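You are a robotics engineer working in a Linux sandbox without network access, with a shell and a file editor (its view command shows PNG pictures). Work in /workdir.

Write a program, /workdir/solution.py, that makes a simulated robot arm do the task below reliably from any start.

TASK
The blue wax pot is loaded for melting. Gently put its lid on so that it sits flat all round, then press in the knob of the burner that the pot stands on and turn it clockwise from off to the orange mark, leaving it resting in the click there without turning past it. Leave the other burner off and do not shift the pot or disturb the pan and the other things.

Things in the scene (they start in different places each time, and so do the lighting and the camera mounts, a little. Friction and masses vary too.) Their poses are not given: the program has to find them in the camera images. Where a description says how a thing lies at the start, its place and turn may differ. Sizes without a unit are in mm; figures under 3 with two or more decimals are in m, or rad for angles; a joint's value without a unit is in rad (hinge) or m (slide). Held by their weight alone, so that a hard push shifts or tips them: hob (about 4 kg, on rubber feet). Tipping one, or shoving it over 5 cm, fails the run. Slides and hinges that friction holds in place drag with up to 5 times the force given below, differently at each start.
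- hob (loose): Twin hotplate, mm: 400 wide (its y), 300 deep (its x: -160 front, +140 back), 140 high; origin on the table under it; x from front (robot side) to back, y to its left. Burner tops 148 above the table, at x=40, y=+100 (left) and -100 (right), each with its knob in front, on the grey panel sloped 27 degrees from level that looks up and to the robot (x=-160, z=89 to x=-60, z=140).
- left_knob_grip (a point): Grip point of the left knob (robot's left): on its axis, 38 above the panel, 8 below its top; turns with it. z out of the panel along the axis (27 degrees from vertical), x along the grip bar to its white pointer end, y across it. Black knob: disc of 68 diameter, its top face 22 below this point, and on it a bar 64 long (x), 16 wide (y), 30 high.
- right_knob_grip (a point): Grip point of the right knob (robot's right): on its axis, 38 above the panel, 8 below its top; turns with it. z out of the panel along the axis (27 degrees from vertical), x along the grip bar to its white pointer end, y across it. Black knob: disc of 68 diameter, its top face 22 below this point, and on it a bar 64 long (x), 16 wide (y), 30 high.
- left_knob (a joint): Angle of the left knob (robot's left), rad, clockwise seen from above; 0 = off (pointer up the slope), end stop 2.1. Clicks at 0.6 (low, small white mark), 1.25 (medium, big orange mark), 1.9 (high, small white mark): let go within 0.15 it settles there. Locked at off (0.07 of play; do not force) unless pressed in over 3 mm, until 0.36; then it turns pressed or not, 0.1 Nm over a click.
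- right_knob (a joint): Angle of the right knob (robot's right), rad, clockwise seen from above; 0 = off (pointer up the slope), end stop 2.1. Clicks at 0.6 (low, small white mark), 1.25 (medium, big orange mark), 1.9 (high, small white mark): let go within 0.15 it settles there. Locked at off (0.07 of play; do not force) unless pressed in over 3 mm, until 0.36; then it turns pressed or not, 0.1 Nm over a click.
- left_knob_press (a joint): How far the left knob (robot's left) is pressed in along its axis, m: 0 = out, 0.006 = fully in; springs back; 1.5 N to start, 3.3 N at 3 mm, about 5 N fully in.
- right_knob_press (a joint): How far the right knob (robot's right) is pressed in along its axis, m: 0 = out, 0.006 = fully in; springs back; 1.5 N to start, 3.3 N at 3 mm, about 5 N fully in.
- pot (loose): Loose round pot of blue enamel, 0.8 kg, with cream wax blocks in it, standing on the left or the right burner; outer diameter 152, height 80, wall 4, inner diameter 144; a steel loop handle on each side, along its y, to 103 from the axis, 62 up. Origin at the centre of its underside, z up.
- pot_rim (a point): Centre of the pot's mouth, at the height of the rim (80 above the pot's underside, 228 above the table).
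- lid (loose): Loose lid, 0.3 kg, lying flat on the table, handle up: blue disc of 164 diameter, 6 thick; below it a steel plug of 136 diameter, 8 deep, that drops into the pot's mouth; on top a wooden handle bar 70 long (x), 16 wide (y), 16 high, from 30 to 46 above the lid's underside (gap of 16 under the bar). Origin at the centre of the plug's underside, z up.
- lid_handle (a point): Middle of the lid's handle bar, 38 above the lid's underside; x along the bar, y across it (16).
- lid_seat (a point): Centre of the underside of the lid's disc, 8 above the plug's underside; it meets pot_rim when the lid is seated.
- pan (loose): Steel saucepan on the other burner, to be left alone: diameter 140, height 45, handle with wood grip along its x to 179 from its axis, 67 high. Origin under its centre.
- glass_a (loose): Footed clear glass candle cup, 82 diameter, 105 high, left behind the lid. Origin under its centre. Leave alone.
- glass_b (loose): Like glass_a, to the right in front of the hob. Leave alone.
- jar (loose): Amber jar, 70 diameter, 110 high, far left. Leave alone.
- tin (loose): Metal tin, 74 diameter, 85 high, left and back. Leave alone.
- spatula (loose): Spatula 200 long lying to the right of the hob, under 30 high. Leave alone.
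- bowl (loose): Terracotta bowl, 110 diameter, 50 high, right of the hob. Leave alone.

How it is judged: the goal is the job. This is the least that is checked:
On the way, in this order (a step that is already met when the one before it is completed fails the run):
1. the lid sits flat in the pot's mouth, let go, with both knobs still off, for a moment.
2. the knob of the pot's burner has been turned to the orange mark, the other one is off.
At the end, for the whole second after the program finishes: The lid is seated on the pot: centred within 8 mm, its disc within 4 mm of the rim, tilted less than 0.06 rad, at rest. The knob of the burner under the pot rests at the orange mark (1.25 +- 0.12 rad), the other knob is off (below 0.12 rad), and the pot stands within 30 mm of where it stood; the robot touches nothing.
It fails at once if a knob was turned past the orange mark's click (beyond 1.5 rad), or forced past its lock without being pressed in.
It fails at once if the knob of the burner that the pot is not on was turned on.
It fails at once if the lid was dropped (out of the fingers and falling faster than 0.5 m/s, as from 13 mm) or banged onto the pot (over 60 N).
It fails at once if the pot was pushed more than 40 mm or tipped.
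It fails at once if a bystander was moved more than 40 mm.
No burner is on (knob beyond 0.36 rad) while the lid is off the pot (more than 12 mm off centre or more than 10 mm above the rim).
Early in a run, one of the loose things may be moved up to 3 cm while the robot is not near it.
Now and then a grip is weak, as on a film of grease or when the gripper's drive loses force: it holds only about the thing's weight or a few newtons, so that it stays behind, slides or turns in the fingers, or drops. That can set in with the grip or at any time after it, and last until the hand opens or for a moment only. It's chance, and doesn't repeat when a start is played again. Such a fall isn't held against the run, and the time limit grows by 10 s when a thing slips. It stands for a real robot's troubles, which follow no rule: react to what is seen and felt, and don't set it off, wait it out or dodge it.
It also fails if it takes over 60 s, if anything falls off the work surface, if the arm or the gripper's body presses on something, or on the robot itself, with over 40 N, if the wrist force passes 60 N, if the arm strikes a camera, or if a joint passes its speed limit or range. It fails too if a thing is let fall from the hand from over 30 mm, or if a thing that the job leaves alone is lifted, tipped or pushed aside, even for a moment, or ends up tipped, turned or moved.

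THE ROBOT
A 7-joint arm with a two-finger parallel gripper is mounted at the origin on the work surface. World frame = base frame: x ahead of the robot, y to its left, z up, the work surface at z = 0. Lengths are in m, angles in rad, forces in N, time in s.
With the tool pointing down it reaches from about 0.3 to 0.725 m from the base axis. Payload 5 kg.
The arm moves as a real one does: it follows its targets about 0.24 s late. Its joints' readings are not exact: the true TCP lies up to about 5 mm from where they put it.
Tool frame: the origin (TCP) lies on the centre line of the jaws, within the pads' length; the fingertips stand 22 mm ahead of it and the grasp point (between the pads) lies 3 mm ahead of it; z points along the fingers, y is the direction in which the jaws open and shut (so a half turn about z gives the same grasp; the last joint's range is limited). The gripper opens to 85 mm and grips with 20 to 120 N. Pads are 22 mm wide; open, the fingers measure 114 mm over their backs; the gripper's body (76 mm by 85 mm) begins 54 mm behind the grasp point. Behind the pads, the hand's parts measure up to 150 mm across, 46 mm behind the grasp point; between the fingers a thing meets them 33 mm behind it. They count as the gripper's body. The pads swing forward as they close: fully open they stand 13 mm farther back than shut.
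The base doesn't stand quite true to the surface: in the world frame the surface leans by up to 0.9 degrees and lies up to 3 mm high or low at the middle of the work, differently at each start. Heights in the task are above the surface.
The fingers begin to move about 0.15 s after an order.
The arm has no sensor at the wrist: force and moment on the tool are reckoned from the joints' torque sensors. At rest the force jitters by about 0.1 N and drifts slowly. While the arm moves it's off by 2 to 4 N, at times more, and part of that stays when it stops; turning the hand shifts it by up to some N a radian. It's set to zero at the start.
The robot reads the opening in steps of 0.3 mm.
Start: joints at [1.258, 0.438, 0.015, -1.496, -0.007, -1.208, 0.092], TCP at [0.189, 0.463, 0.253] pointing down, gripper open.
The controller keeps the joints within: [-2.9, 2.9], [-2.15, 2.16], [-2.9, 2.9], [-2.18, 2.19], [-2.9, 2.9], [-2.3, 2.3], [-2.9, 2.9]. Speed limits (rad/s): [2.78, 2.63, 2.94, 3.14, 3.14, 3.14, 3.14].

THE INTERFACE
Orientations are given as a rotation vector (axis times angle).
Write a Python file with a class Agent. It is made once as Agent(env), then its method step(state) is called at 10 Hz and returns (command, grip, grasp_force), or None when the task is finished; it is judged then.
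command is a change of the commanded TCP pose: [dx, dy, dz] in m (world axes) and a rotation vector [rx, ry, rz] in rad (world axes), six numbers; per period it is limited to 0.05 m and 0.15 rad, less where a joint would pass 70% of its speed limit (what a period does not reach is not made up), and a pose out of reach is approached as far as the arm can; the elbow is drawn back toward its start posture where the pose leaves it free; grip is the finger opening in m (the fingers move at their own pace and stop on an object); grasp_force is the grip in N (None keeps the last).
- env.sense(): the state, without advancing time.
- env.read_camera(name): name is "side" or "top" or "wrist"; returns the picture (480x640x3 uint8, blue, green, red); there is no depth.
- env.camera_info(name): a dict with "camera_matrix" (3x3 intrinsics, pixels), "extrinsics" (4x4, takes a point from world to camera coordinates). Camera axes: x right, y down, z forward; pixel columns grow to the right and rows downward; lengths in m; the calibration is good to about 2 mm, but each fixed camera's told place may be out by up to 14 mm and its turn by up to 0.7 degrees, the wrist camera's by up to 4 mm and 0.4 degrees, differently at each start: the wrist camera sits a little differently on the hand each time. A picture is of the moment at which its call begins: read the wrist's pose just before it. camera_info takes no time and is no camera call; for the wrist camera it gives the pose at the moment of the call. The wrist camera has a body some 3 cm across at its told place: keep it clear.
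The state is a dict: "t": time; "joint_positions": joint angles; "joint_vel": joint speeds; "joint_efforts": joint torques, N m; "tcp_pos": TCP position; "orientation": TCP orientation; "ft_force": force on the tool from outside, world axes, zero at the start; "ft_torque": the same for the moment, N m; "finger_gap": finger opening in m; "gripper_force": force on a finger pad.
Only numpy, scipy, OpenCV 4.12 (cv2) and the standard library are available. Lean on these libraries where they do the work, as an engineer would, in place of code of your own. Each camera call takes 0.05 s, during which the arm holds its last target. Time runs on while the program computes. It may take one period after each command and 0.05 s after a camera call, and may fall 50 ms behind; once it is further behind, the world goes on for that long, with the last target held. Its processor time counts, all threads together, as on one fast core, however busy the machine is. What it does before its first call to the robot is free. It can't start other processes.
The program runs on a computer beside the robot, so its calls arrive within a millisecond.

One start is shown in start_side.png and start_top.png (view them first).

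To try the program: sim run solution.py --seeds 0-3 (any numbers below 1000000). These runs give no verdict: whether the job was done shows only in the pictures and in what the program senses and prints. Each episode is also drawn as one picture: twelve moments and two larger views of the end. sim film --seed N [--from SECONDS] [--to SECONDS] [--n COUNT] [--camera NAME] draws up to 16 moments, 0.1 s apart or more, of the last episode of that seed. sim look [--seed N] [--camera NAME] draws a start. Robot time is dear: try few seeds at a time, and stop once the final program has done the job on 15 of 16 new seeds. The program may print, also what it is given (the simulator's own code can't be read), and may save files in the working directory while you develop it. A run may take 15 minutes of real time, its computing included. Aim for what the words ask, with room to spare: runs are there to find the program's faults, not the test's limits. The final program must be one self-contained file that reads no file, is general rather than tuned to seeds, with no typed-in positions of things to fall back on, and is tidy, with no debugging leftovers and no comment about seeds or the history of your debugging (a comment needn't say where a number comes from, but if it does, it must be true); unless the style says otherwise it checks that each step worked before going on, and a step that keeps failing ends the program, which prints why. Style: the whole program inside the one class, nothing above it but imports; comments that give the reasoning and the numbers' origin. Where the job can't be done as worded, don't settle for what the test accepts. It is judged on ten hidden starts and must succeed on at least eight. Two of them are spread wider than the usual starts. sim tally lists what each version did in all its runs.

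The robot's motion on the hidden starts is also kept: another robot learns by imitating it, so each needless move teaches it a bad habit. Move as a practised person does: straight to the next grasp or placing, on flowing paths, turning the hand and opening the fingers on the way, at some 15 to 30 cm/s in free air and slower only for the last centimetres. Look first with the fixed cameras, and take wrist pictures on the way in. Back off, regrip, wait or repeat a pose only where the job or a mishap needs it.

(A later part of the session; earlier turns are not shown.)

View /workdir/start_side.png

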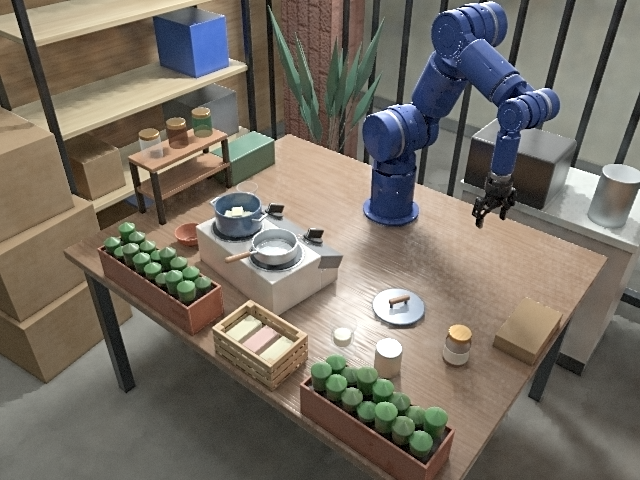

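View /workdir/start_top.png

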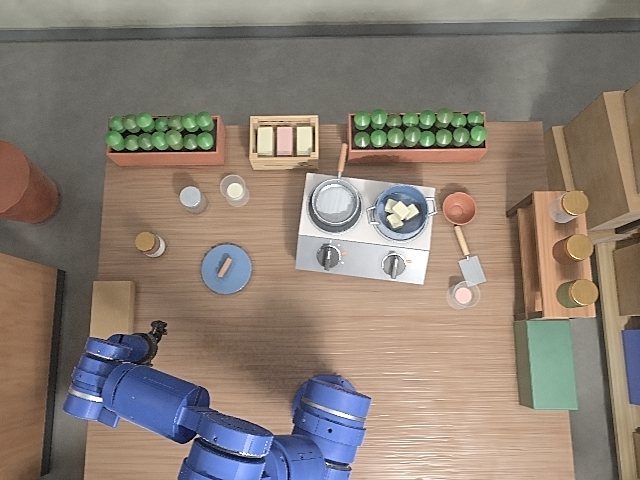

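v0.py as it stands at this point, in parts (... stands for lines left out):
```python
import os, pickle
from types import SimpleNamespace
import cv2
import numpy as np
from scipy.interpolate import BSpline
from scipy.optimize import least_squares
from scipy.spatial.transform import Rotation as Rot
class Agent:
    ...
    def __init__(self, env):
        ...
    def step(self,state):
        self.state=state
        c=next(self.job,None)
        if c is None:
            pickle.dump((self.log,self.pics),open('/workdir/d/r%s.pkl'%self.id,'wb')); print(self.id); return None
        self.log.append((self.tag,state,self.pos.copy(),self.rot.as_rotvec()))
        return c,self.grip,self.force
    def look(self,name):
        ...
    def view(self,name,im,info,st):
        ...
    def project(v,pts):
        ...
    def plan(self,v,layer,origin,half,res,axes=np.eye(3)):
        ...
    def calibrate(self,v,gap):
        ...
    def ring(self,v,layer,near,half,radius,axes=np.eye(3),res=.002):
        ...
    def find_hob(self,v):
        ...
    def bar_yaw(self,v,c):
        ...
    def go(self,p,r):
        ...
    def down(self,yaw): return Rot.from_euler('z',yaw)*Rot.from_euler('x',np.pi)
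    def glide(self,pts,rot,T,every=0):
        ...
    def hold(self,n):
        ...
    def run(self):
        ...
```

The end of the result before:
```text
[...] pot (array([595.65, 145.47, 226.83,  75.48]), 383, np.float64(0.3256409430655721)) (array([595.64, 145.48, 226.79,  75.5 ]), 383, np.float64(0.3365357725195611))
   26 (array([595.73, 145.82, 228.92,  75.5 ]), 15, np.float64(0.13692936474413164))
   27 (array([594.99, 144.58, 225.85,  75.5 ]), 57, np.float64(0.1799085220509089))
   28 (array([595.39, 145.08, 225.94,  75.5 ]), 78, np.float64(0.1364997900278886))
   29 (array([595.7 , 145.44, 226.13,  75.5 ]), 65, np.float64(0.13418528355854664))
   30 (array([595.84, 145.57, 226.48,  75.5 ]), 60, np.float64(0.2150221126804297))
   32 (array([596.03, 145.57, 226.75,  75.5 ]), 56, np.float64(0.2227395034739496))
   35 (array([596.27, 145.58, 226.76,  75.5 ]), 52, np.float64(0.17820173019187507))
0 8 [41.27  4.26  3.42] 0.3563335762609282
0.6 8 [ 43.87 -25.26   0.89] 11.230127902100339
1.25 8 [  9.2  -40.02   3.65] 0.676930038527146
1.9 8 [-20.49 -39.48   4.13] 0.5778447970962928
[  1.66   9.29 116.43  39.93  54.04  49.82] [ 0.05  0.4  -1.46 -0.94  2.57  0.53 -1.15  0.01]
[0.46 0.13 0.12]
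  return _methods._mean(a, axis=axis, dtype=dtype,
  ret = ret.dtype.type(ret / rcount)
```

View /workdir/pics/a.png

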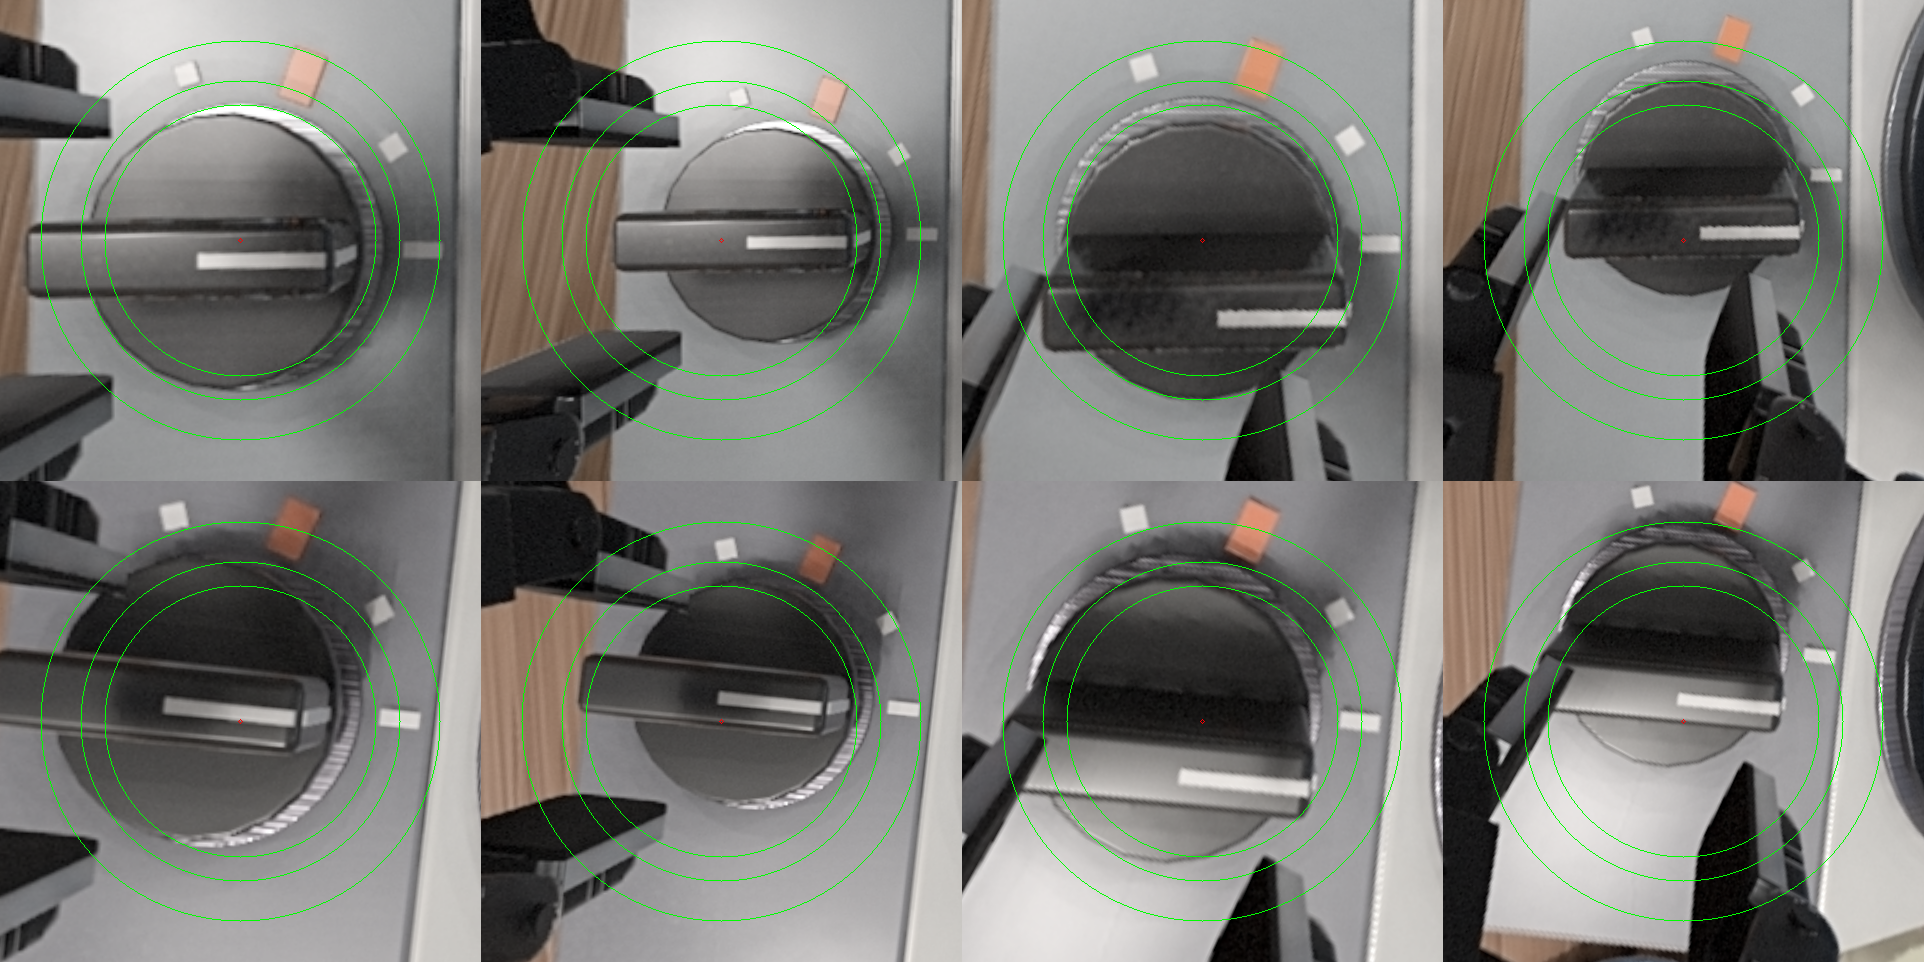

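```bash
cd /workdir; cat > solution.py <<'E'
from types import SimpleNamespace

import cv2
import numpy as np
from scipy.interpolate import BSpline
from scipy.ndimage import gaussian_filter1d
from scipy.optimize import least_squares
from scipy.spatial.transform import Rotation as Rot


class Agent:
    """Puts the lid on the wax pot, then turns that burner's knob to the orange mark.

    The top camera gives the layout to about 2 cm. The lid's plug has only 4 mm of play in
    the pot, so lid, rim and knob are each measured again by the wrist camera on the way in.
    Its errors, and those of the joint readings, are nearly the same for the lid in the hand
    and the rim just below it, and so cancel. Touch ends the seating and the press.

    The job is one generator that yields a command per period. Lengths are in m. The lid's
    place is the centre of its disc's top face, the knob's is where its axis meets the panel.
    """

    UP = np.array([0.0, 0.0, 1.0])

    # Sizes from the task. The lid and pot show as polygons in the wrist pictures, with a
    # mean radius 0.5 mm under the stated one.
    LID_RADIUS, POT_RADIUS = 0.0815, 0.0755
    LID_TOP = 0.014                     # plug 8 + disc 6
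    DISC, PLUG = 0.006, 0.008
    RIM_HEIGHT = 0.228
    SLOPE = np.arctan2(0.051, 0.100)    # the panel rises 51 mm over 100 mm
    ORANGE = 1.25
    MARKS = (ORANGE, 0.0, 0.6, 1.9)     # orange first: it guides the search for the white ones
    MARK_RADIUS = 0.0465                # triangulated from wrist pictures

    # In the wrist picture the hand stays below this line (column, row) at openings to 50 mm.
    HAND_LINE = np.array([(0, 400), (130, 345), (170, 285), (410, 285), (440, 345), (640, 420)])

    OPENING = 0.038         # 11 mm clear on each side of either 16 mm bar
    LID_GRIP = 25.0         # ample for 3 N; the pads push forward the harder they squeeze
    KNOB_GRIP = 35.0        # 22 mm pads then pass 0.77 Nm, over 5 times the click's 0.1 Nm
    GRASP_HEIGHT = 0.026    # TCP over the lid's disc: fingertips 4 mm clear of it
    CARRY_GAP = 0.036       # plug over the rim: clears it and lets the camera see past the lid
    # Square to the panel the elbow folds to its limit and the wrist is almost straight.
    # Leaning along the bar, toward the vertical, avoids both and keeps the pads flat on it.
    LEAN = 0.25
    KNOB_TOUCH = 0.039      # TCP over the panel as the leaning tips meet the disc: 16 + 23 mm

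    SPEED, ACCEL = 0.27, 0.55
    TURN_STEP = 0.14        # rad per period, under the interface's 0.15
    TRIES = 4

    def __init__(self, env):
        self.env = env
        self.state = None
        self.pos = self.rot = None          # the commanded TCP pose
        self.opening, self.squeeze = self.OPENING, self.LID_GRIP
        self.camera_shift = np.zeros(3)     # told minus true wrist camera place, tool axes
        self.hob = self.hob_yaw = None
        self.lid = self.lid_rot = None      # lid_rot: x along the handle, z out of the disc
        self.lid_locked = False
        self.held = self.held_normal = None  # the lid's place and normal in the tool frame
        self.pot, self.rim_rays = None, []
        self.knob, self.knob_yaw, self.mark_rays = None, None, []
        self.job = self.run()

    def step(self, state):
        self.state = state
        try:
            command = next(self.job, None)
        except RuntimeError as reason:
            print(f"Stopped at {state['t']:.1f} s: {reason}")
            return None
        return None if command is None else (command, self.opening, self.squeeze)

    # ------------------------------------------------------------------ the job

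    def run(self):
        self.pos, self.rot = self.tcp().copy(), self.tool()
        self.survey()
        for _ in range(self.TRIES):
            if (yield from self.put_lid_on()):
                break
        else:
            raise RuntimeError("the lid could not be seated, so the burner stays off")
        angle = 0.0
        for _ in range(self.TRIES):
            angle = yield from self.turn_knob(angle)
            # In the click the knob settles on the mark; 0.08 allows for the measurement.
            if abs(angle - self.ORANGE) < 0.08:
                print(f"Done: lid seated, knob seen at {angle:.2f} rad")
                return
            print(f"The knob is at {angle:.2f} rad, not at the orange mark")
            yield from self.reach_knob(angle, self.see_knob)
        raise RuntimeError("the knob would not stay at the orange mark")

    def survey(self):
        """Finds hob, pot and lid from above, and calibrates the wrist camera."""
        top = self.look("top")
        self.calibrate_wrist(self.look("wrist"))
        self.find_hob(top)
        blue = np.clip((top.blue - 0.09) / 0.05, -1, 1)
        burners = [self.on_hob(0.04, y, self.RIM_HEIGHT) for y in (0.1, -0.1)]
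        self.pot, score = max((self.find_rim(top, blue, b) for b in burners), key=lambda f: f[1])
        if score < 0.3:
            raise RuntimeError("no blue pot is seen on either burner")
        side = np.sign((self.pot - self.hob) @ self.yaw(self.hob_yaw).apply([0, 1, 0]))
        self.knob, self.knob_yaw = self.on_hob(-0.11, 0.1 * side, 0.1145), self.hob_yaw
        if not self.find_lid(top, anywhere=False):
            raise RuntimeError("the lid is not seen on the table")

    def put_lid_on(self):
        """One try at the lid. On success the hand has flown on and stands at the knob."""
        if not (yield from self.pick_lid()):
            return False
        for _ in range(self.TRIES):
            if not (yield from self.carry_lid()):
                yield from self.recover_lid()
                return False
            if not self.rim_rays:
                print("The pot's rim was not seen on the way in")
            elif (yield from self.seat_lid()):
                break
        else:
            raise RuntimeError("the lid's plug does not find the pot's mouth")
        yield from self.release()

        # The flight to the knob shows the whole lid, lying free, before it shows the knob.
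        errors = []

        def watch():
            view = self.look("wrist")
            if self.track_lid(view):
                errors.append(self.seating_error())
            self.see_knob(view)
            return len(errors) >= 3 and np.median(errors[-3:]) > 1

        if (yield from self.reach_knob(0.0, watch, via=self.pos + 0.045 * self.UP)):
            if errors and np.median(errors[-3:]) <= 1:
                return True
        print("The lid is not seen to sit flat on the pot")
        yield from self.recover_lid()
        return False

    def seating_error(self):
        """The lid's worst error as a share of what a seated lid may show (1 is the limit).

        A seated lid is at most 4 mm off centre. With its plug caught on the rim it is further
        off, at least 4 mm high at its centre and tilted by 8/150 rad.
        """
        offset = self.lid - self.pot - self.DISC * self.UP
        tilt = np.arccos(min(1.0, self.lid_rot.apply(self.UP)[2]))
        return max(np.hypot(*offset[:2]) / 0.0065, abs(offset[2]) / 0.0035, tilt / 0.045)

    def pick_lid(self):
        """Flies to the lid's handle, correcting from wrist pictures, and grips it."""
        self.opening, self.squeeze = self.OPENING, self.LID_GRIP
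        self.lid_locked = False
        start = self.pos
        # Of the two grasps, take the one nearer the yaws that the hand has now and needs next.
        wanted = self.rot.apply([1, 0, 0]) + 0.6 * self.yaw(self.hob_yaw).apply([1, 0, 0])
        if self.lid_rot.apply([1, 0, 0]) @ wanted < 0:
            self.lid_rot = self.lid_rot * self.yaw(np.pi)

        def route():
            # The last part is along the lid's normal: inside its outline nothing else stands.
            normal = self.lid_rot.apply(self.UP)
            grasp = self.lid + self.GRASP_HEIGHT * normal
            rise = np.clip((start - grasp) @ normal, 0.0, 0.17)
            points = [grasp + rise * normal, grasp + 0.4 * rise * normal, grasp]
            if np.hypot(*(start - grasp)[:2]) > 0.06:
                points[0][2] = max(points[0][2], grasp[2] + 0.15, start[2] - 0.06)
            return points, self.facing(self.lid_rot)

        def watch():
            view = self.look("wrist")
            if not (self.lid_locked and self.track_lid(view)):
                self.lid_locked = self.find_lid(view, self.lid[2] > 0.03, near=self.lid)
            if self.lid_locked:
                self.see_handle(view)
            return not self.lid_locked and np.linalg.norm(self.pos - self.lid) < 0.07

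        if not (yield from self.follow(route, watch)):
            print("The lid is not where it was seen")
            yield from self.recover_lid()
            return False
        yield from self.settle(0.004)
        if not (yield from self.close()):
            print("The fingers have no firm hold of the lid's handle")
            yield from self.release()
            return False
        self.hold_lid(self.tcp(), self.tool())
        return True

    def carry_lid(self):
        """Carries the lid to just over the pot, measuring both. False if the lid is lost."""
        start, self.rim_rays = self.pos, []
        first_pot = self.pot
        way = (self.pot - start) * [1, 1, 0]
        distance = np.linalg.norm(way)
        height = self.seat_pose()[0][2] + self.PLUG + self.CARRY_GAP

        def at(point, z):
            return np.r_[point[:2], z]

        if distance > 0.15:
            # Straight up until the plug has cleared the tallest thing on the table (110 mm),
            # then sideways only as far as the hob leaves room, until it has cleared the pot.
            way /= distance
            room = self.room_beside_hob(start, way)
            rise = max(height - 0.01 - start[2], 0.02)
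            lead = [start + min(0.09, rise / 3) * self.UP, start + min(0.16, rise * 2 / 3) * self.UP,
                    at(start + room * way, start[2] + rise), at(start + (room + 0.06) * way, height)]
        else:
            # From here the lid hides the rim: swing out over the hob's middle to see it.
            aside = (self.hob - self.pot) @ self.yaw(self.hob_yaw).apply([0, 1, 0])
            out = self.pot + self.yaw(self.hob_yaw).apply([-0.04, 0.14 * np.sign(aside), 0])
            lead = [at(start, height), at(start, height + 0.01), at(out, height), at(out, height)]

        def route():
            seat, rot = self.seat_pose()
            return lead + [at(seat, height), seat + (self.PLUG + 0.007) * self.UP], rot

        def watch():
            view = self.look("wrist")
            self.see_held_lid(view)
            self.see_rim(view)
            return self.state["finger_gap"] < 0.010

        arrived = yield from self.follow(route, watch, end_speed=0.03, turn_from=0.1)
        # The top camera's error is much the same at the knob as at the pot.
        if not self.mark_rays and np.linalg.norm(self.pot - first_pot) < 0.025:
            self.knob = self.knob + self.pot - first_pot
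        return arrived

    def room_beside_hob(self, start, way):
        """How far the lid can go along `way` and keep 35 mm from the hob's outline."""
        steps = np.arange(0, 0.15, 0.005)
        local = self.yaw(self.hob_yaw).inv().apply(start + steps[:, None] * way - self.hob)
        outside = np.maximum(abs(local[:, :2] + [0.01, 0]) - [0.15, 0.2], 0)
        blocked = np.linalg.norm(outside, axis=1) < self.LID_RADIUS + 0.035
        return steps[blocked.argmax() if blocked.any() else -1]

    def seat_pose(self):
        """The TCP pose that puts the lid, as it now lies in the fingers, flat on the rim."""
        rot = self.facing(self.yaw(self.hob_yaw))
        rot = self.swing(rot.apply(self.held_normal), self.UP) * rot
        return self.pot + self.DISC * self.UP - rot.apply(self.held), rot

    def seat_lid(self):
        """Lowers the lid until the pot takes its weight. False if it stops on the rim."""
        free_force = []
        for _ in range(50):
            seat, rot = self.seat_pose()
            miss = self.tcp() - seat
            if miss[2] > self.PLUG + 0.003 or not free_force:
                free_force.append(self.state["ft_force"][2])
                self.see_held_lid(self.look("wrist"))
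            if self.state["finger_gap"] < 0.010:
                return True     # it slid out over the mouth; the look at it afterwards decides
            # 3.5 N is a little over the lid's weight, and well over the noise at this speed.
            if self.state["ft_force"][2] - np.median(free_force[-3:]) > 3.5 or miss[2] < -0.004:
                break
            # The arm trails its target by a few mm: the plug enters only once it is centred.
            z = self.pos[2] - (0.002 if self.pos[2] > seat[2] + 0.001 else 0.0007)
            if np.hypot(*miss[:2]) > 0.0018 and miss[2] > self.PLUG:
                z = max(z, min(self.pos[2], seat[2] + self.PLUG + 0.002))
            yield self.go(np.r_[seat[:2], z], rot)
        yield self.go(np.r_[self.pos[:2], self.tcp()[2] + 0.0005], self.rot)
        self.see_held_lid(self.look("wrist"))
        proud = self.lid[2] - self.pot[2] - self.DISC
        if proud > self.PLUG / 2:
            print(f"The lid stopped {proud * 1000:.0f} mm above its seat")
        return proud <= self.PLUG / 2

    def recover_lid(self):
        """Finds a lid that has slipped or is not where it should be, from ever further off."""
        print("Looking for the lid again")
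        self.opening = self.OPENING
        here = self.tcp().copy()
        stop = here + [0, 0, 0.01]
        over = np.r_[here[:2], max(here[2] + 0.06, 0.36)]
        # Drawn in toward the base and off to the side, the arm hides nothing from above.
        back = np.r_[self.yaw(1.1).apply([0.42, 0, 0])[:2], over[2]]
        for points in ([stop], [over], [over, back]):
            yield from self.follow(lambda: (points, self.rot))
            yield from self.settle(0.01)
            for camera in ("wrist", "top"):
                if self.find_lid(self.look(camera), anywhere=True):
                    if camera == "top" or np.hypot(*(self.lid - self.pos)[:2]) > 0.06:
                        yield from self.hover_over_lid()
                    return
        raise RuntimeError("the lid is not seen lying handle up anywhere")

    def hover_over_lid(self):
        """Goes over the lid above everything else, and takes its height and tilt from there."""
        if not 0.25 < np.hypot(*self.lid[:2]) < 0.76:
            raise RuntimeError("the lid lies out of reach")
        z = max(0.30, self.lid[2] + 0.12)
        points = [np.r_[self.pos[:2], z], np.r_[self.lid[:2], z], np.r_[self.lid[:2], z - 0.01]]
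        yield from self.follow(lambda: (points, self.facing(self.yaw(self.hob_yaw))))
        yield from self.settle(0.01)
        self.find_lid(self.look("wrist"), anywhere=True)

    def knob_pose(self, angle, height):
        """TCP on the knob's axis, `height` over the panel, the jaws across the bar at `angle`."""
        panel = self.panel(self.knob_yaw)
        bar = panel * self.yaw(-angle) * Rot.from_euler("y", self.LEAN)
        return self.knob + height * panel.apply(self.UP), self.facing(bar)

    def reach_knob(self, angle, watch, via=None):
        """Brings the open fingers down either side of the knob's bar, 4 mm short of its disc."""
        def route():
            pos, rot = self.knob_pose(angle, self.KNOB_TOUCH + 0.004)
            out = -rot.apply(self.UP)
            lead = [] if via is None else [via, pos + 0.17 * out, pos + 0.06 * out]
            return lead + [pos], rot

        def guarded():
            blind = len(self.mark_rays) < 2 and np.linalg.norm(self.pos - self.knob) < 0.08
            if blind:
                raise RuntimeError("the knob's marks are not seen")
            return watch()

        return (yield from self.follow(route, guarded, end_speed=0.025))

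    def turn_knob(self, angle):
        """Grips, presses and turns the knob from `angle`; returns the angle it is left at."""
        # The tips go 2 mm into the knob's travel before they close. Resting on the disc, they
        # keep it pressed even if the pads lose their hold.
        height = self.KNOB_TOUCH - 0.002
        axis = self.panel(self.knob_yaw).apply(self.UP)
        free_force = []
        for _ in range(20):
            above = (self.tcp() - self.knob) @ axis
            if above > self.KNOB_TOUCH + 0.002 or not free_force:
                free_force.append(self.state["ft_force"])
            rest = np.median(free_force[-3:], axis=0)
            if above < height + 0.002 or (self.state["ft_force"] - rest) @ axis > 7:
                break
            yield self.go(*self.knob_pose(angle, max(height, (self.pos - self.knob) @ axis - 0.003)))
        if above > self.KNOB_TOUCH + 0.005:
            print("The fingers met something above the knob's disc")
            return (yield from self.leave_knob(angle))
        self.squeeze = self.KNOB_GRIP
        if not (yield from self.close()):
            print("The fingers have no firm hold of the knob")
            return (yield from self.leave_knob(angle))

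        # The spring gives at most 5 N, so 8 N means the knob is against its inner stop.
        height = (self.pos - self.knob) @ axis
        while (self.state["ft_force"] - rest) @ axis < 8:
            if height < self.KNOB_TOUCH - 0.014:
                print("The knob's inner stop was not felt")
                return (yield from self.leave_knob(angle))
            height -= 0.0012
            yield self.go(*self.knob_pose(angle, height))
        height = pressed = (self.tcp() - self.knob) @ axis

        count = int(abs(self.ORANGE - angle) / 0.08) + 3
        shares = 0.5 - 0.5 * np.cos(np.linspace(0, np.pi, count + 1)[1:])
        for target in np.r_[angle + shares * (self.ORANGE - angle), [self.ORANGE] * 10]:
            force = self.state["ft_force"] - rest
            push = force @ axis
            bar = self.panel(self.knob_yaw).inv().apply(self.tool().apply([1, 0, 0]))
            turned = -np.arctan2(bar[1], bar[0])
            if target == self.ORANGE and abs(turned - self.ORANGE) < 0.02:
                break
            if turned < 0.5:    # the lock holds until 0.36: stay on the stop, with 6 to 12 N
                height += np.clip(0.00006 * (push - np.clip(push, 6, 12)), -0.0003, 0.0006)
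            else:               # let the knob come out under the fingers
                height = min(height + 0.0012, pressed + 0.006)
            # Give way to side forces beyond the 5 N that the force reading drifts in a turn.
            side = force - push * axis
            self.knob = self.knob + 0.00006 * side * max(0, 1 - 5 / (np.linalg.norm(side) + 1e-9))
            yield self.go(*self.knob_pose(target, height))
        return (yield from self.leave_knob(self.ORANGE))

    def leave_knob(self, angle):
        """Lets go, draws back clear of the bar, and reads the pointer on the way."""
        yield from self.release()
        pos, rot = self.knob_pose(angle, self.KNOB_TOUCH)
        yield from self.follow(lambda: ([pos - 0.055 * rot.apply(self.UP)], rot))
        yield from self.settle(0.012)
        view = self.look("wrist")
        self.see_knob(view)
        return self.read_pointer(view)

    # ------------------------------------------------------------------ moving

    def tcp(self):
        return np.asarray(self.state["tcp_pos"])

    def tool(self):
        return Rot.from_rotvec(self.state["orientation"])

    @staticmethod
    def yaw(angle):
        return Rot.from_euler("z", angle)

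    @staticmethod
    def facing(frame):
        """The tool orientation that points against a frame's z axis and shares its x axis."""
        return frame * Rot.from_euler("x", np.pi)

    @staticmethod
    def swing(source, target):
        return Rot.align_vectors([target], [source])[0]

    def panel(self, yaw):
        return self.yaw(yaw) * Rot.from_euler("y", -self.SLOPE)

    def on_hob(self, x, y, z):
        return self.hob + self.yaw(self.hob_yaw).apply([x, y, z])

    def go(self, pos, rot):
        """The command toward a pose, cut to the interface's limits so that none of it is lost."""
        move, turn = pos - self.pos, (rot * self.rot.inv()).as_rotvec()
        move = move * min(1, 0.049 / (np.linalg.norm(move) + 1e-9))
        turn = turn * min(1, 0.149 / (np.linalg.norm(turn) + 1e-9))
        self.pos, self.rot = self.pos + move, Rot.from_rotvec(turn) * self.rot
        return np.r_[move, turn]

    def follow(self, route, watch=None, end_speed=0.01, turn_from=0.0):
        """Moves along a smooth curve whose end may be corrected on the way.

        route() gives the curve's control points after the start, and the final orientation,
        which is reached by three quarters of the way. watch() is called each period, takes
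        a picture, and returns true to break off. Returns whether the end was reached.
        """
        start, start_rot = self.pos, self.rot
        period = 0.15 if watch else 0.1     # a picture lengthens the period by 0.05 s
        u = np.linspace(0, 1, 120)
        share = speed = 0.0
        while True:
            if watch and watch():
                return False
            points, rot = route()
            points = np.vstack([start, points])
            degree = min(2, len(points) - 1)
            knots = np.r_[[0] * degree, np.linspace(0, 1, len(points) - degree + 1), [1] * degree]
            curve = BSpline(knots, points, degree)(u)
            legs = np.diff(curve, axis=0)
            lengths = np.linalg.norm(legs, axis=1) + 1e-9
            arc = np.r_[0, np.cumsum(lengths)]
            turn = (rot * start_rot.inv()).as_rotvec()

            # Speed limits along the curve: cruise, bends, the end, and braking ahead of each.
            bend = np.linalg.norm(np.diff(legs / lengths[:, None], axis=0), axis=1) / lengths[1:]
            limit = np.r_[self.SPEED, np.sqrt(self.ACCEL / (bend + 1e-6)).clip(0.05), end_speed]
            ahead = arc - share * arc[-1]
            braking = self.ACCEL * period
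            allowed = np.sqrt(limit ** 2 + 2 * self.ACCEL * ahead.clip(0) + braking ** 2) - braking / 2
            speed = min(self.SPEED, speed + braking, allowed[ahead >= 0].min(initial=self.SPEED))
            span = 0.75 - turn_from
            if share < 0.75:
                pace = self.TURN_STEP / (np.linalg.norm(turn) + 1e-9) * span * arc[-1]
                speed = min(speed, pace / period)
            share = min(1.0, share + speed * period / arc[-1])

            pos = np.array([np.interp(share * arc[-1], arc, c) for c in curve.T])
            turned = np.clip((share - turn_from) / span, 0, 1)
            yield self.go(pos, Rot.from_rotvec(turned * turn) * start_rot)
            # Free motion reads under 15 N, the lid's weight and the drift included.
            if np.linalg.norm(self.state["ft_force"]) > 30 and speed > 2 * braking:
                yield self.go(self.tcp(), self.tool())
                raise RuntimeError("the hand has run into something")
            if share == 1 and np.allclose(self.pos, pos) and (self.rot * rot.inv()).magnitude() < 1e-3:
                return True

    def settle(self, tolerance):
        """Lets the trailing arm come within `tolerance` of its target."""
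        for _ in range(12):
            if np.linalg.norm(self.tcp() - self.pos) < tolerance:
                return
            yield np.zeros(6)
        # The controller has cut a command short: take up the lost part.
        pos, rot = self.pos, self.rot
        self.pos, self.rot = self.tcp().copy(), self.tool()
        yield from self.follow(lambda: ([pos], rot))

    def close(self):
        """Shuts the fingers; true once they press on something as wide as a 16 mm bar."""
        self.opening = 0.0
        for _ in range(9):
            yield np.zeros(6)
            if self.state["gripper_force"] > 0.7 * self.squeeze and self.state["finger_gap"] < 0.019:
                return self.state["finger_gap"] > 0.012
        return False

    def release(self):
        self.opening = self.OPENING
        for _ in range(10):
            yield np.zeros(6)
            if self.state["finger_gap"] > 0.020:
                return
        raise RuntimeError("the fingers do not open")

    # ------------------------------------------------------------------ camera geometry

    def look(self, camera):
        state, info = self.env.sense(), self.env.camera_info(camera)
        return self.make_view(camera, self.env.read_camera(camera), info, state)

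    def make_view(self, camera, picture, info, state):
        """A picture with its projection. `blue` is about 0.2 on enamel, 0 on grey, -0.2 on wood."""
        pose = np.array(info["extrinsics"], float)[:3]
        tool = Rot.from_rotvec(state["orientation"])
        if camera == "wrist":
            pose[:, 3] += pose[:, :3] @ tool.apply(self.camera_shift)
        bgr = picture.astype(np.float32)
        chroma = bgr[..., 0] - bgr[..., 2]
        return SimpleNamespace(
            bgr=bgr, chroma=chroma, blue=chroma / (bgr[..., 0] + bgr[..., 2] + 16),
            matrix=np.asarray(info["camera_matrix"]) @ pose, eye=-pose[:, :3].T @ pose[:, 3],
            wrist=camera == "wrist", tcp=np.array(state["tcp_pos"]), tool=tool,
            gap=state["finger_gap"])

    @staticmethod
    def project(view, points):
        pixels = points @ view.matrix[:, :3].T + view.matrix[:, 3]
        return pixels[..., :2] / np.maximum(pixels[..., 2:], 1e-3)

    @staticmethod
    def sample(layer, pixels):
        return cv2.remap(layer, pixels.astype(np.float32), None, cv2.INTER_LINEAR)

    @staticmethod
    def rays(view, pixels):
        """One row per pixel: the ray's origin and its unit direction."""
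        ways = np.c_[pixels, np.ones(len(pixels))] @ np.linalg.inv(view.matrix[:, :3]).T
        return np.c_[np.tile(view.eye, (len(ways), 1)), ways / np.linalg.norm(ways, axis=1)[:, None]]

    @staticmethod
    def meet(rays, point, normal):
        """Where rays meet the plane through `point`."""
        depth = (point - rays[:, :3]) @ normal / (rays[:, 3:] @ normal)
        return rays[:, :3] + depth[:, None] * rays[:, 3:]

    def in_sight(self, view, pixels):
        column, row = pixels[..., 0], pixels[..., 1]
        bottom = np.interp(column, *self.HAND_LINE.T) if view.wrist else 474
        return (column > 6) & (column < 634) & (row > 6) & (row < bottom)

    def grid(self, centre, frame, half, cell):
        """World points of a square raster in a frame's xy plane; columns run along its x."""
        count = int(round(half / cell))
        y, x = np.mgrid[-count:count + 1, -count:count + 1] * cell
        axes = frame.as_matrix()
        return centre + x[..., None] * axes[:, 0] + y[..., None] * axes[:, 1]

    def blue_edges(self, view, points, along, reach):
        """Rays through the edges, up to `reach` pixels from `points`, where the blueness falls.

        Seen from above, the bluer side is on the left of `along`. Also returns which points
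        have such an edge.
        """
        pixels = self.project(view, points)
        tangent = self.project(view, points + 0.001 * along) - pixels
        outward = tangent[:, ::-1] * [-1, 1] / (np.linalg.norm(tangent, axis=1)[:, None] + 1e-9)
        offsets = np.arange(-reach - 2, reach + 2.1, 0.25)
        profile = self.sample(view.chroma, pixels[:, None] + offsets[:, None] * outward[:, None])
        fall = -4 * gaussian_filter1d(profile, 4, axis=1, order=1, mode="nearest")[:, 8:-8]
        edges = pixels + offsets[8 + fall.argmax(1), None] * outward
        found = (fall.max(1) > 4) & self.in_sight(view, edges)     # grey levels per pixel
        return self.rays(view, edges), found

    def outline(self, view, centre, normal, radius, reach):
        """Edge rays of a blue disc or rim: all of them, which are found, and where the wall shows."""
        angles = np.linspace(0, 2 * np.pi, 96, endpoint=False)
        outward = self.swing(self.UP, normal).apply(np.c_[np.cos(angles), np.sin(angles), 0 * angles])
        points = centre + radius * outward
        rays, found = self.blue_edges(view, points, np.cross(normal, outward), reach)
        return rays, found, ((view.eye - points) * outward).sum(1) > 0

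    def fit_circle(self, rays, centre, normal, radius, tilt_spread):
        """Centre and normal of a circle of known radius, and which rays pass within 1.5 px of it."""
        axes = self.swing(self.UP, normal).as_matrix()
        pixel = np.linalg.norm(rays[:, :3] - centre, axis=1) / 390

        def unpack(x):
            tilted = axes @ [x[3], x[4], 1]
            return centre + x[:3], tilted / np.linalg.norm(tilted)

        def residuals(x):
            place, up = unpack(x)
            misses = np.linalg.norm(self.meet(rays, place, up) - place, axis=1) - radius
            return np.r_[misses / pixel, x[3:] / tilt_spread, x[2] / 0.02]

        fit = least_squares(residuals, np.zeros(5), loss="cauchy", max_nfev=15,
                            x_scale=[0.001] * 3 + [0.01] * 2)
        return *unpack(fit.x), abs(fit.fun[:-3]) < 1.5

    def calibrate_wrist(self, view):
        """Finds the wrist camera's offset (up to 4 mm) from the outline of the open pads."""
        y, tip = view.gap / 2, 0.008     # as fitted to wrist pictures; the tips' corners are round
        lines = []
        for side in (-1, 1):
            lines += [([0.007, side * y, tip], [-0.007, side * y, tip], 10),
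                      ([-0.011, side * y, tip - 0.004], [-0.011, side * y, tip - 0.016], 12),
                      ([0.009, side * (y + 0.001), tip], [0.009, side * (y + 0.005), tip], 6)]
        points = view.tcp + view.tool.apply(np.vstack([np.linspace(*line) for line in lines]))
        along = view.tool.apply(np.vstack([[np.subtract(b, a)] * n for a, b, n in lines]))
        tangent = self.project(view, points + 0.01 * along) - self.project(view, points)
        tangent /= np.linalg.norm(tangent, axis=1)[:, None]
        smooth = cv2.GaussianBlur(np.log(view.bgr + 20), (0, 0), 0.8)
        slope_x, slope_y = cv2.Sobel(smooth, -1, 1, 0), cv2.Sobel(smooth, -1, 0, 1)
        best = np.zeros(3)
        for cell, n in ((0.0007, 7), (0.0002, 4)):
            shifts = best + cell * np.mgrid[-n:n + 1, -n:n + 1, -n:n + 1].reshape(3, -1).T
            pixels = self.project(view, points + view.tool.apply(shifts)[:, None])
            across = (self.sample(slope_x, pixels) * tangent[:, 1, None]
                      - self.sample(slope_y, pixels) * tangent[:, 0, None])
            best = shifts[np.sqrt(np.linalg.norm(across, axis=2)).mean(1).argmax()]
        self.camera_shift = best

    # ------------------------------------------------------------------ finding things

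    def find_hob(self, view):
        """Matches the hob's grey 300 x 400 mm outline against the wooden table."""
        cell, level = 0.008, Rot.identity()
        points = self.grid(np.array([0.5, 0, 0.135]), level, 0.64, cell)    # all the arm's reach
        grey = np.clip((self.sample(view.blue, self.project(view, points)) + 0.09) / 0.05, -1, 1)
        best = (-np.inf,)
        for yaw in np.arange(-0.8, 0.81, 0.05):
            local = self.grid(np.zeros(3), self.yaw(-yaw), 0.296, cell)
            beyond = np.maximum(abs(local[..., 0] + 0.01) - 0.15, abs(local[..., 1]) - 0.2)
            shape = (-np.sign(beyond) * (abs(beyond) < 0.03)).astype(np.float32)
            _, score, _, (i, j) = cv2.minMaxLoc(cv2.matchTemplate(grey, shape, cv2.TM_CCORR))
            middle = len(shape) // 2
            if score / abs(shape).sum() > best[0]:
                best = (score / abs(shape).sum(), points[j + middle, i + middle] * [1, 1, 0], yaw)
        score, self.hob, self.hob_yaw = best
        if score < 0.4:
            raise RuntimeError("the hob is not seen")
        # The long front edge gives the yaw more finely.
        front = np.linspace(self.on_hob(-0.16, 0.18, 0.089), self.on_hob(-0.16, -0.18, 0.089), 60)
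        rays, found = self.blue_edges(view, front, front[1] * 100 - front[0] * 100, 8)
        if found.sum() > 20:
            edge = self.meet(rays[found], front[0], self.UP)[:, :2].astype(np.float32)
            dx, dy = cv2.fitLine(1000 * edge, cv2.DIST_HUBER, 0, 0.01, 0.001)[:2, 0]
            self.hob_yaw = float(np.arctan(-dx / dy))

    def find_rim(self, view, layer, near, lid_hides=False):
        """The place within 56 mm of `near` that best shows a rim, blue inside and not outside."""
        cell = 0.002
        points = self.grid(near, Rot.identity(), 0.140, cell)
        pixels = self.project(view, points)
        seen = self.in_sight(view, pixels)
        if lid_hides:
            seen &= ~self.behind_lid(self.rays(view, pixels.reshape(-1, 2))).reshape(seen.shape)
        beyond = np.hypot(*np.mgrid[-42:43, -42:43]) * cell - self.POT_RADIUS
        inner, outer = (abs(beyond + 0.003) < 0.003), (abs(beyond - 0.003) < 0.003)
        ring = (inner / inner.sum() - outer / outer.sum()).astype(np.float32)
        scores = cv2.matchTemplate(self.sample(layer, pixels) * seen, ring, cv2.TM_CCORR)
        _, score, _, (i, j) = cv2.minMaxLoc(scores)
        return points[j + 42, i + 42], score

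    def behind_lid(self, rays):
        hits = self.meet(rays, self.lid, self.lid_rot.apply(self.UP))
        return np.linalg.norm(hits - self.lid, axis=1) < self.LID_RADIUS + 0.004

    def see_rim(self, view):
        """Adds the arc of the rim that shows past the carried lid to the pot's estimate."""
        centre = self.pot
        if not 0.03 < np.hypot(*(view.tcp - centre)[:2]) < 0.28 or view.eye[2] < centre[2] + 0.1:
            return
        if not self.rim_rays:
            centre, _ = self.find_rim(view, np.clip(view.blue / 0.15, 0, 1), centre, lid_hides=True)
        for reach in (10, 4):
            rays, found, wall = self.outline(view, centre, self.UP, self.POT_RADIUS, reach)
            rays = rays[found & ~wall & ~self.behind_lid(rays)]
            if len(rays) < 26:      # under 100 degrees of arc fixes the centre poorly
                return
            centre, _, good = self.fit_circle(rays, centre, self.UP, self.POT_RADIUS, 0.004)
        # The surface's lean and height and the joints' errors add up to about 12 mm.
        if good.sum() >= 26 and good.mean() > 0.7 and abs(centre[2] - self.RIM_HEIGHT) < 0.014:
            self.rim_rays = self.rim_rays[-3:] + [rays[good]]
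            self.pot = self.fit_circle(np.vstack(self.rim_rays), centre, self.UP,
                                       self.POT_RADIUS, 0.004)[0]

    def find_lid(self, view, anywhere, near=None):
        """Searches for a wooden bar on a blue disc: flat on the table, or at any height and tilt."""
        size = 31 if view.wrist else 9      # half of this is over half the bar's width in pixels
        small = cv2.resize(view.blue, None, fx=0.5, fy=0.5, interpolation=cv2.INTER_AREA)
        around = cv2.morphologyEx(small, cv2.MORPH_CLOSE, np.ones((size, size)))
        holes = ((around > 0.05) & (small < -0.07)).astype(np.uint8)
        count, labels, stats, middles = cv2.connectedComponentsWithStats(holes)
        heights = np.arange(self.LID_TOP - 0.008, 0.27, 0.012) if anywhere else [self.LID_TOP]
        leans = np.mgrid[-3:4, -3:4].reshape(2, -1).T * 0.17 if anywhere else np.zeros((1, 2))
        if not view.wrist:      # from so far off, small steps in height or tilt do not show
            heights, leans = heights[::4], leans[::2]
        tilts = Rot.from_rotvec(np.c_[leans, np.zeros(len(leans))])
        normals = tilts.apply(self.UP)
        angles = np.linspace(0, 2 * np.pi, 24, endpoint=False)
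        circle = np.c_[np.cos(angles), np.sin(angles), 0 * angles]
        spokes = np.einsum("tij,aj->tai", tilts.as_matrix(), circle)
        best = (0.0,)
        for label in 1 + np.argsort(-stats[1:, cv2.CC_STAT_AREA])[:4 if view.wrist else 20]:
            ray = self.rays(view, 2 * middles[[label]] + 0.5)
            bars = np.vstack([self.meet(ray, (z + 0.028) * self.UP, self.UP) for z in heights])
            centres = (bars[:, None] - 0.028 * normals).reshape(-1, 3)
            rings = np.tile(spokes, (len(bars), 1, 1))
            pixels = [self.project(view, centres[:, None] + r * rings) for r in (0.052, 0.075, 0.089)]
            middle, inside, outside = (self.sample(view.blue, p) for p in pixels)
            seen = self.in_sight(view, pixels[2])
            scores = (np.clip(np.minimum(middle, inside) / 0.08, -1, 1) * seen
                      * (0.5 + 0.5 * np.clip((inside - outside) / 0.15, 0, 1))).sum(1)
            scores /= np.maximum(seen.sum(1), 15)
            # The bar's top shows 1120 mm2, and up to as much again of its sides.
            area = 4 * stats[label, cv2.CC_STAT_AREA] * (
                np.linalg.norm(bars - view.eye, axis=1) / (387 if view.wrist else 529)) ** 2
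            scores *= np.repeat((area > 0.0004) & (area < 0.0032), len(normals))
            if near is not None:    # 30 mm that it may have been moved, and the top camera's error
                scores *= np.linalg.norm(centres - near, axis=1) < 0.08
            k = scores.argmax()
            if scores[k] > best[0]:
                best = (scores[k], centres[k], normals[k % len(normals)])
        if best[0] < 0.6:
            return False
        before = self.lid, self.lid_rot
        frame = Rot.identity() if self.lid_rot is None else self.lid_rot
        self.lid, self.lid_rot = best[1], self.swing(frame.apply(self.UP), best[2]) * frame
        if view.wrist and not self.track_lid(view, (18, 8, 4)):
            self.lid, self.lid_rot = before
            return False
        self.see_handle(view)
        return True

    def track_lid(self, view, reaches=(9, 4)):
        """Fits the disc's outline near the lid's last pose; true if enough of it is seen."""
        centre, normal = self.lid, self.lid_rot.apply(self.UP)
        for reach in reaches:
            rays, found, wall = self.outline(view, centre, normal, self.LID_RADIUS, reach)
            rays[wall, :3] += (self.DISC - 0.001) * normal  # there the lower edge is the outline
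            if found.sum() < 32:    # a third of the way round
                return False
            centre, normal, good = self.fit_circle(rays[found], centre, normal, self.LID_RADIUS, 0.05)
        if good.sum() < 32 or good.mean() < 0.65:
            return False
        self.lid = centre
        self.lid_rot = self.swing(self.lid_rot.apply(self.UP), normal) * self.lid_rot
        return True

    def see_handle(self, view):
        """Turns the lid's frame to its handle, the long wood-coloured patch over its middle."""
        points = self.grid(self.lid + 0.028 * self.lid_rot.apply(self.UP), self.lid_rot, 0.045, 0.001)
        pixels = self.project(view, points)
        inside = np.hypot(*np.mgrid[-45:46, -45:46]) < 45
        wood = ((self.sample(view.blue, pixels) < -0.05) & inside).astype(np.uint8)
        count, labels, stats, _ = cv2.connectedComponentsWithStats(wood)
        if count > 1:
            bar = labels == 1 + stats[1:, cv2.CC_STAT_AREA].argmax()
            if bar.sum() > 500 and self.in_sight(view, pixels[bar]).mean() > 0.7:
                m = cv2.moments(bar.astype(np.uint8))
                self.lid_rot = self.lid_rot * self.yaw(np.arctan2(2 * m["mu11"], m["mu20"] - m["mu02"]) / 2)

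    def hold_lid(self, tcp, tool):
        self.held = tool.inv().apply(self.lid - tcp)
        self.held_normal = (tool.inv() * self.lid_rot).apply(self.UP)

    def see_held_lid(self, view):
        """Measures the lid in the fingers, so that the placing makes up for any slide or tilt."""
        self.lid = view.tcp + view.tool.apply(self.held)
        normal = view.tool.apply(self.held_normal)
        self.lid_rot = self.swing(-view.tool.apply(self.UP), normal) * self.facing(view.tool)
        if self.track_lid(view, (5,)) or self.track_lid(view, (24, 8, 4)):
            self.hold_lid(view.tcp, view.tool)

    def mark_place(self, knob, yaw, angle):
        spokes = np.stack([np.cos(angle), -np.sin(angle), 0 * np.asarray(angle)], -1)
        return knob + self.panel(yaw).apply(self.MARK_RADIUS * spokes)

    def find_mark(self, view, near, orange):
        """The centre of the orange mark (14 x 9 mm) or of a white one (25 to 40 mm2) by `near`."""
        cell = 0.001 if orange else 0.0005
        half, within, areas = (0.07, 0.055, (70, 190)) if orange else (0.012, 0.004, (12, 60))
        points = self.grid(near, self.panel(self.knob_yaw), half, cell)
        pixels = self.project(view, points)
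        layer = -self.sample(view.chroma, pixels) if orange else self.sample(view.bgr, pixels).min(2)
        size = 19 if orange else 17     # wider than the mark, narrower than wood or glare
        peaks = cv2.morphologyEx(layer, cv2.MORPH_TOPHAT, np.ones((size, size)))
        close = np.linalg.norm(points - near, axis=2) < within
        level = max(22 if orange else 10, 0.4 * peaks[close].max())
        count, labels, stats, _ = cv2.connectedComponentsWithStats((peaks > level).astype(np.uint8))
        marks = []
        for label in range(1, count):
            width, height, area = stats[label, 2:] * [cell, cell, cell * cell] * [1e3, 1e3, 1e6]
            if areas[0] < area < areas[1] and max(width, height) < (19 if orange else 13):
                blob = labels == label
                if self.in_sight(view, pixels[blob]).all():
                    marks.append(points[blob].mean(0))
        mark = min(marks, key=lambda m: np.linalg.norm(m - near), default=None)
        return mark if mark is not None and np.linalg.norm(mark - near) < within else None

    def see_knob(self, view=None):
        """Places the knob by the marks round it; its own glossy black is a poor guide."""
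        view = view or self.look("wrist")
        expected = self.mark_place(self.knob, self.knob_yaw, np.array(self.MARKS))
        orange = self.find_mark(view, expected[0], True)
        if orange is None:
            return
        shift = orange - expected[0]
        marks = [orange] + [self.find_mark(view, place + shift, False) for place in expected[1:]]
        angles = [angle for angle, mark in zip(self.MARKS, marks) if mark is not None]
        # Away from its expected place, an orange patch counts only with white marks beside it.
        if len(angles) < 2 and np.linalg.norm(shift) > 0.02:
            return
        pixels = self.project(view, np.array([mark for mark in marks if mark is not None]))
        self.mark_rays = self.mark_rays[-4:] + [np.c_[self.rays(view, pixels), angles]]
        rays = np.vstack(self.mark_rays)
        height = self.pot[2] - self.RIM_HEIGHT + 0.1145     # the rim's measured height helps

        def residuals(x):
            misses = np.cross(self.mark_place(x[:3], x[3], rays[:, 6]) - rays[:, :3], rays[:, 3:6])
            return np.r_[misses.ravel() / 0.0006, (x[2] - height) / 0.003, (x[3] - self.hob_yaw) / 0.015]

        fit = least_squares(residuals, np.r_[self.knob + shift, self.knob_yaw], loss="soft_l1",
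                            x_scale=[0.001] * 3 + [0.01], max_nfev=15)
        self.knob, self.knob_yaw = fit.x[:3], fit.x[3]

    def read_pointer(self, view):
        """The knob's angle, from the white stripe (4 mm wide) on its bar's top, 46 mm up."""
        panel = self.panel(self.knob_yaw)
        grey = view.bgr.min(2)
        angles = np.arange(-0.2, 2.2, 0.01)
        along = panel.apply(np.c_[np.cos(angles), -np.sin(angles), 0 * angles])
        across = np.cross(panel.apply(self.UP), along)
        line = self.knob + 0.046 * panel.apply(self.UP) + np.linspace(0.005, 0.029, 16)[:, None, None] * along
        offsets = np.arange(-14, 15) * 0.0005
        bands = np.array([self.sample(grey, self.project(view, line + o * across)) for o in offsets])
        # The stripe's middle against both its flanks, trying up to 3 mm of error sideways.
        stripe = gaussian_filter1d(bands, 2, axis=0)
        contrast = (stripe[8:-8] - np.maximum(stripe[:-16], stripe[16:])).mean(1).max(0)
        if contrast.max() < 8:
            raise RuntimeError("the knob's pointer is not seen")
        near_best = contrast > 0.9 * contrast.max()
        return float(np.median(angles[near_best]))
E
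cat > dev_tail.py <<'E'

import pickle as _pk, time as _tm, sys as _sys
_Base=Agent
class Agent(_Base):
    def __init__(s,env):
        super().__init__(env); s.log=[];s.pics=[];s.est=[];s.id=None
    def where(s):
        g=s.job;n=[]
        while g is not None and getattr(g,'gi_frame',None): n.append(g.gi_code.co_name);g=g.gi_yieldfrom
        n=[x for x in n if x not in('run','put_lid_on','follow')]
        return '/'.join(x[:5] for x in n)
    def make_view(s,c,p,i,st):
        if s.id is None: s.id='%04d'%(abs(np.linalg.inv(i['extrinsics'])[0,3])*1e5%1e5)
        s.pics.append((s.log[-1][0] if s.log else '',c,p,i,st)); return super().make_view(c,p,i,st)
    def seating_error(s):
        e=super().seating_error();s.se.append(np.r_[(s.lid-s.pot)*1e3,np.arccos(s.lid_rot.apply(s.UP)[2])*1e3].round(1).tolist());return e
    se=[]
    def step(s,st):
        t=_tm.process_time()
        try: r=super().step(st)
        except Exception:
            import traceback;traceback.print_exc(file=_sys.stdout);r=None
        s.log.append((s.where(),st,s.pos.copy(),s.rot.as_rotvec()))
        s.est.append(dict(cpu=_tm.process_time()-t,**{k:getattr(s,k) for k in('lid','lid_rot','held','held_normal','pot','knob','knob_yaw','hob','hob_yaw','lid_locked','camera_shift')},nr=[len(x) for x in s.rim_rays],nm=[len(x) for x in s.mark_rays]))
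        if r is None:
            print('id',s.id,'t %.1f'%st['t'],'seat',s.se[-3:],'rim',max([e['nr'] for e in s.est],key=sum))
            _pk.dump((s.log,s.pics,s.est),open('/workdir/d/r%s.pkl'%s.id,'wb'))
        return r
E
cat > t1.py <<'E'
import pickle,glob,numpy as np,time
from solution import *
np.set_printoptions(precision=4,suppress=True,linewidth=170)
fs=sorted(glob.glob('d/p*.pkl'),key=lambda f:int(f[3:].split('_')[0]))
for f in fs:
    d=pickle.load(open(f,'rb'));a=Agent(None);a.look=lambda n:a.make_view(n,*d[n],d['st'])
    t=time.process_time();a.survey();print('%.3f'%(time.process_time()-t),a.hob,'%.3f'%a.hob_yaw,a.pot,a.lid,a.lid_rot.as_rotvec()[2].round(2),a.camera_shift*1e3,a.find_lid(a.look('top'),True),a.lid)
for id in('2208','2076'):
    pics=pickle.load(open('d/r%s.pkl'%id,'rb'))[1];a=Agent(None);a.look=lambda n:a.make_view(*pics[n=='wrist'][1:]);a.survey()
    for i,p in enumerate(pics):
        if p[1]!='wrist':continue
        v=a.make_view(*p[1:]);t=time.process_time()
        if i<=16:
            if not(a.lid_locked and a.track_lid(v)): a.lid_locked=a.find_lid(v,False,a.lid)
            if a.lid_locked:a.see_handle(v)
            a.hold_lid(v.tcp,v.tool);o=(a.lid_locked,a.lid,a.lid_rot.as_euler('ZYX'))
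        elif i<=35:
            a.see_held_lid(v);a.see_rim(v);o=(a.held,a.held_normal,a.pot,[len(r) for r in a.rim_rays])
        else:
            k=a.track_lid(v);a.see_knob(v);o=(k,a.lid,a.lid_rot.as_euler('ZYX'),a.knob,round(a.knob_yaw,3),[len(r) for r in a.mark_rays],a.read_pointer(v) if i>44 else '')
        print(i,'%.3f'%(time.process_time()-t),*o)
E
python3 t1.py
```

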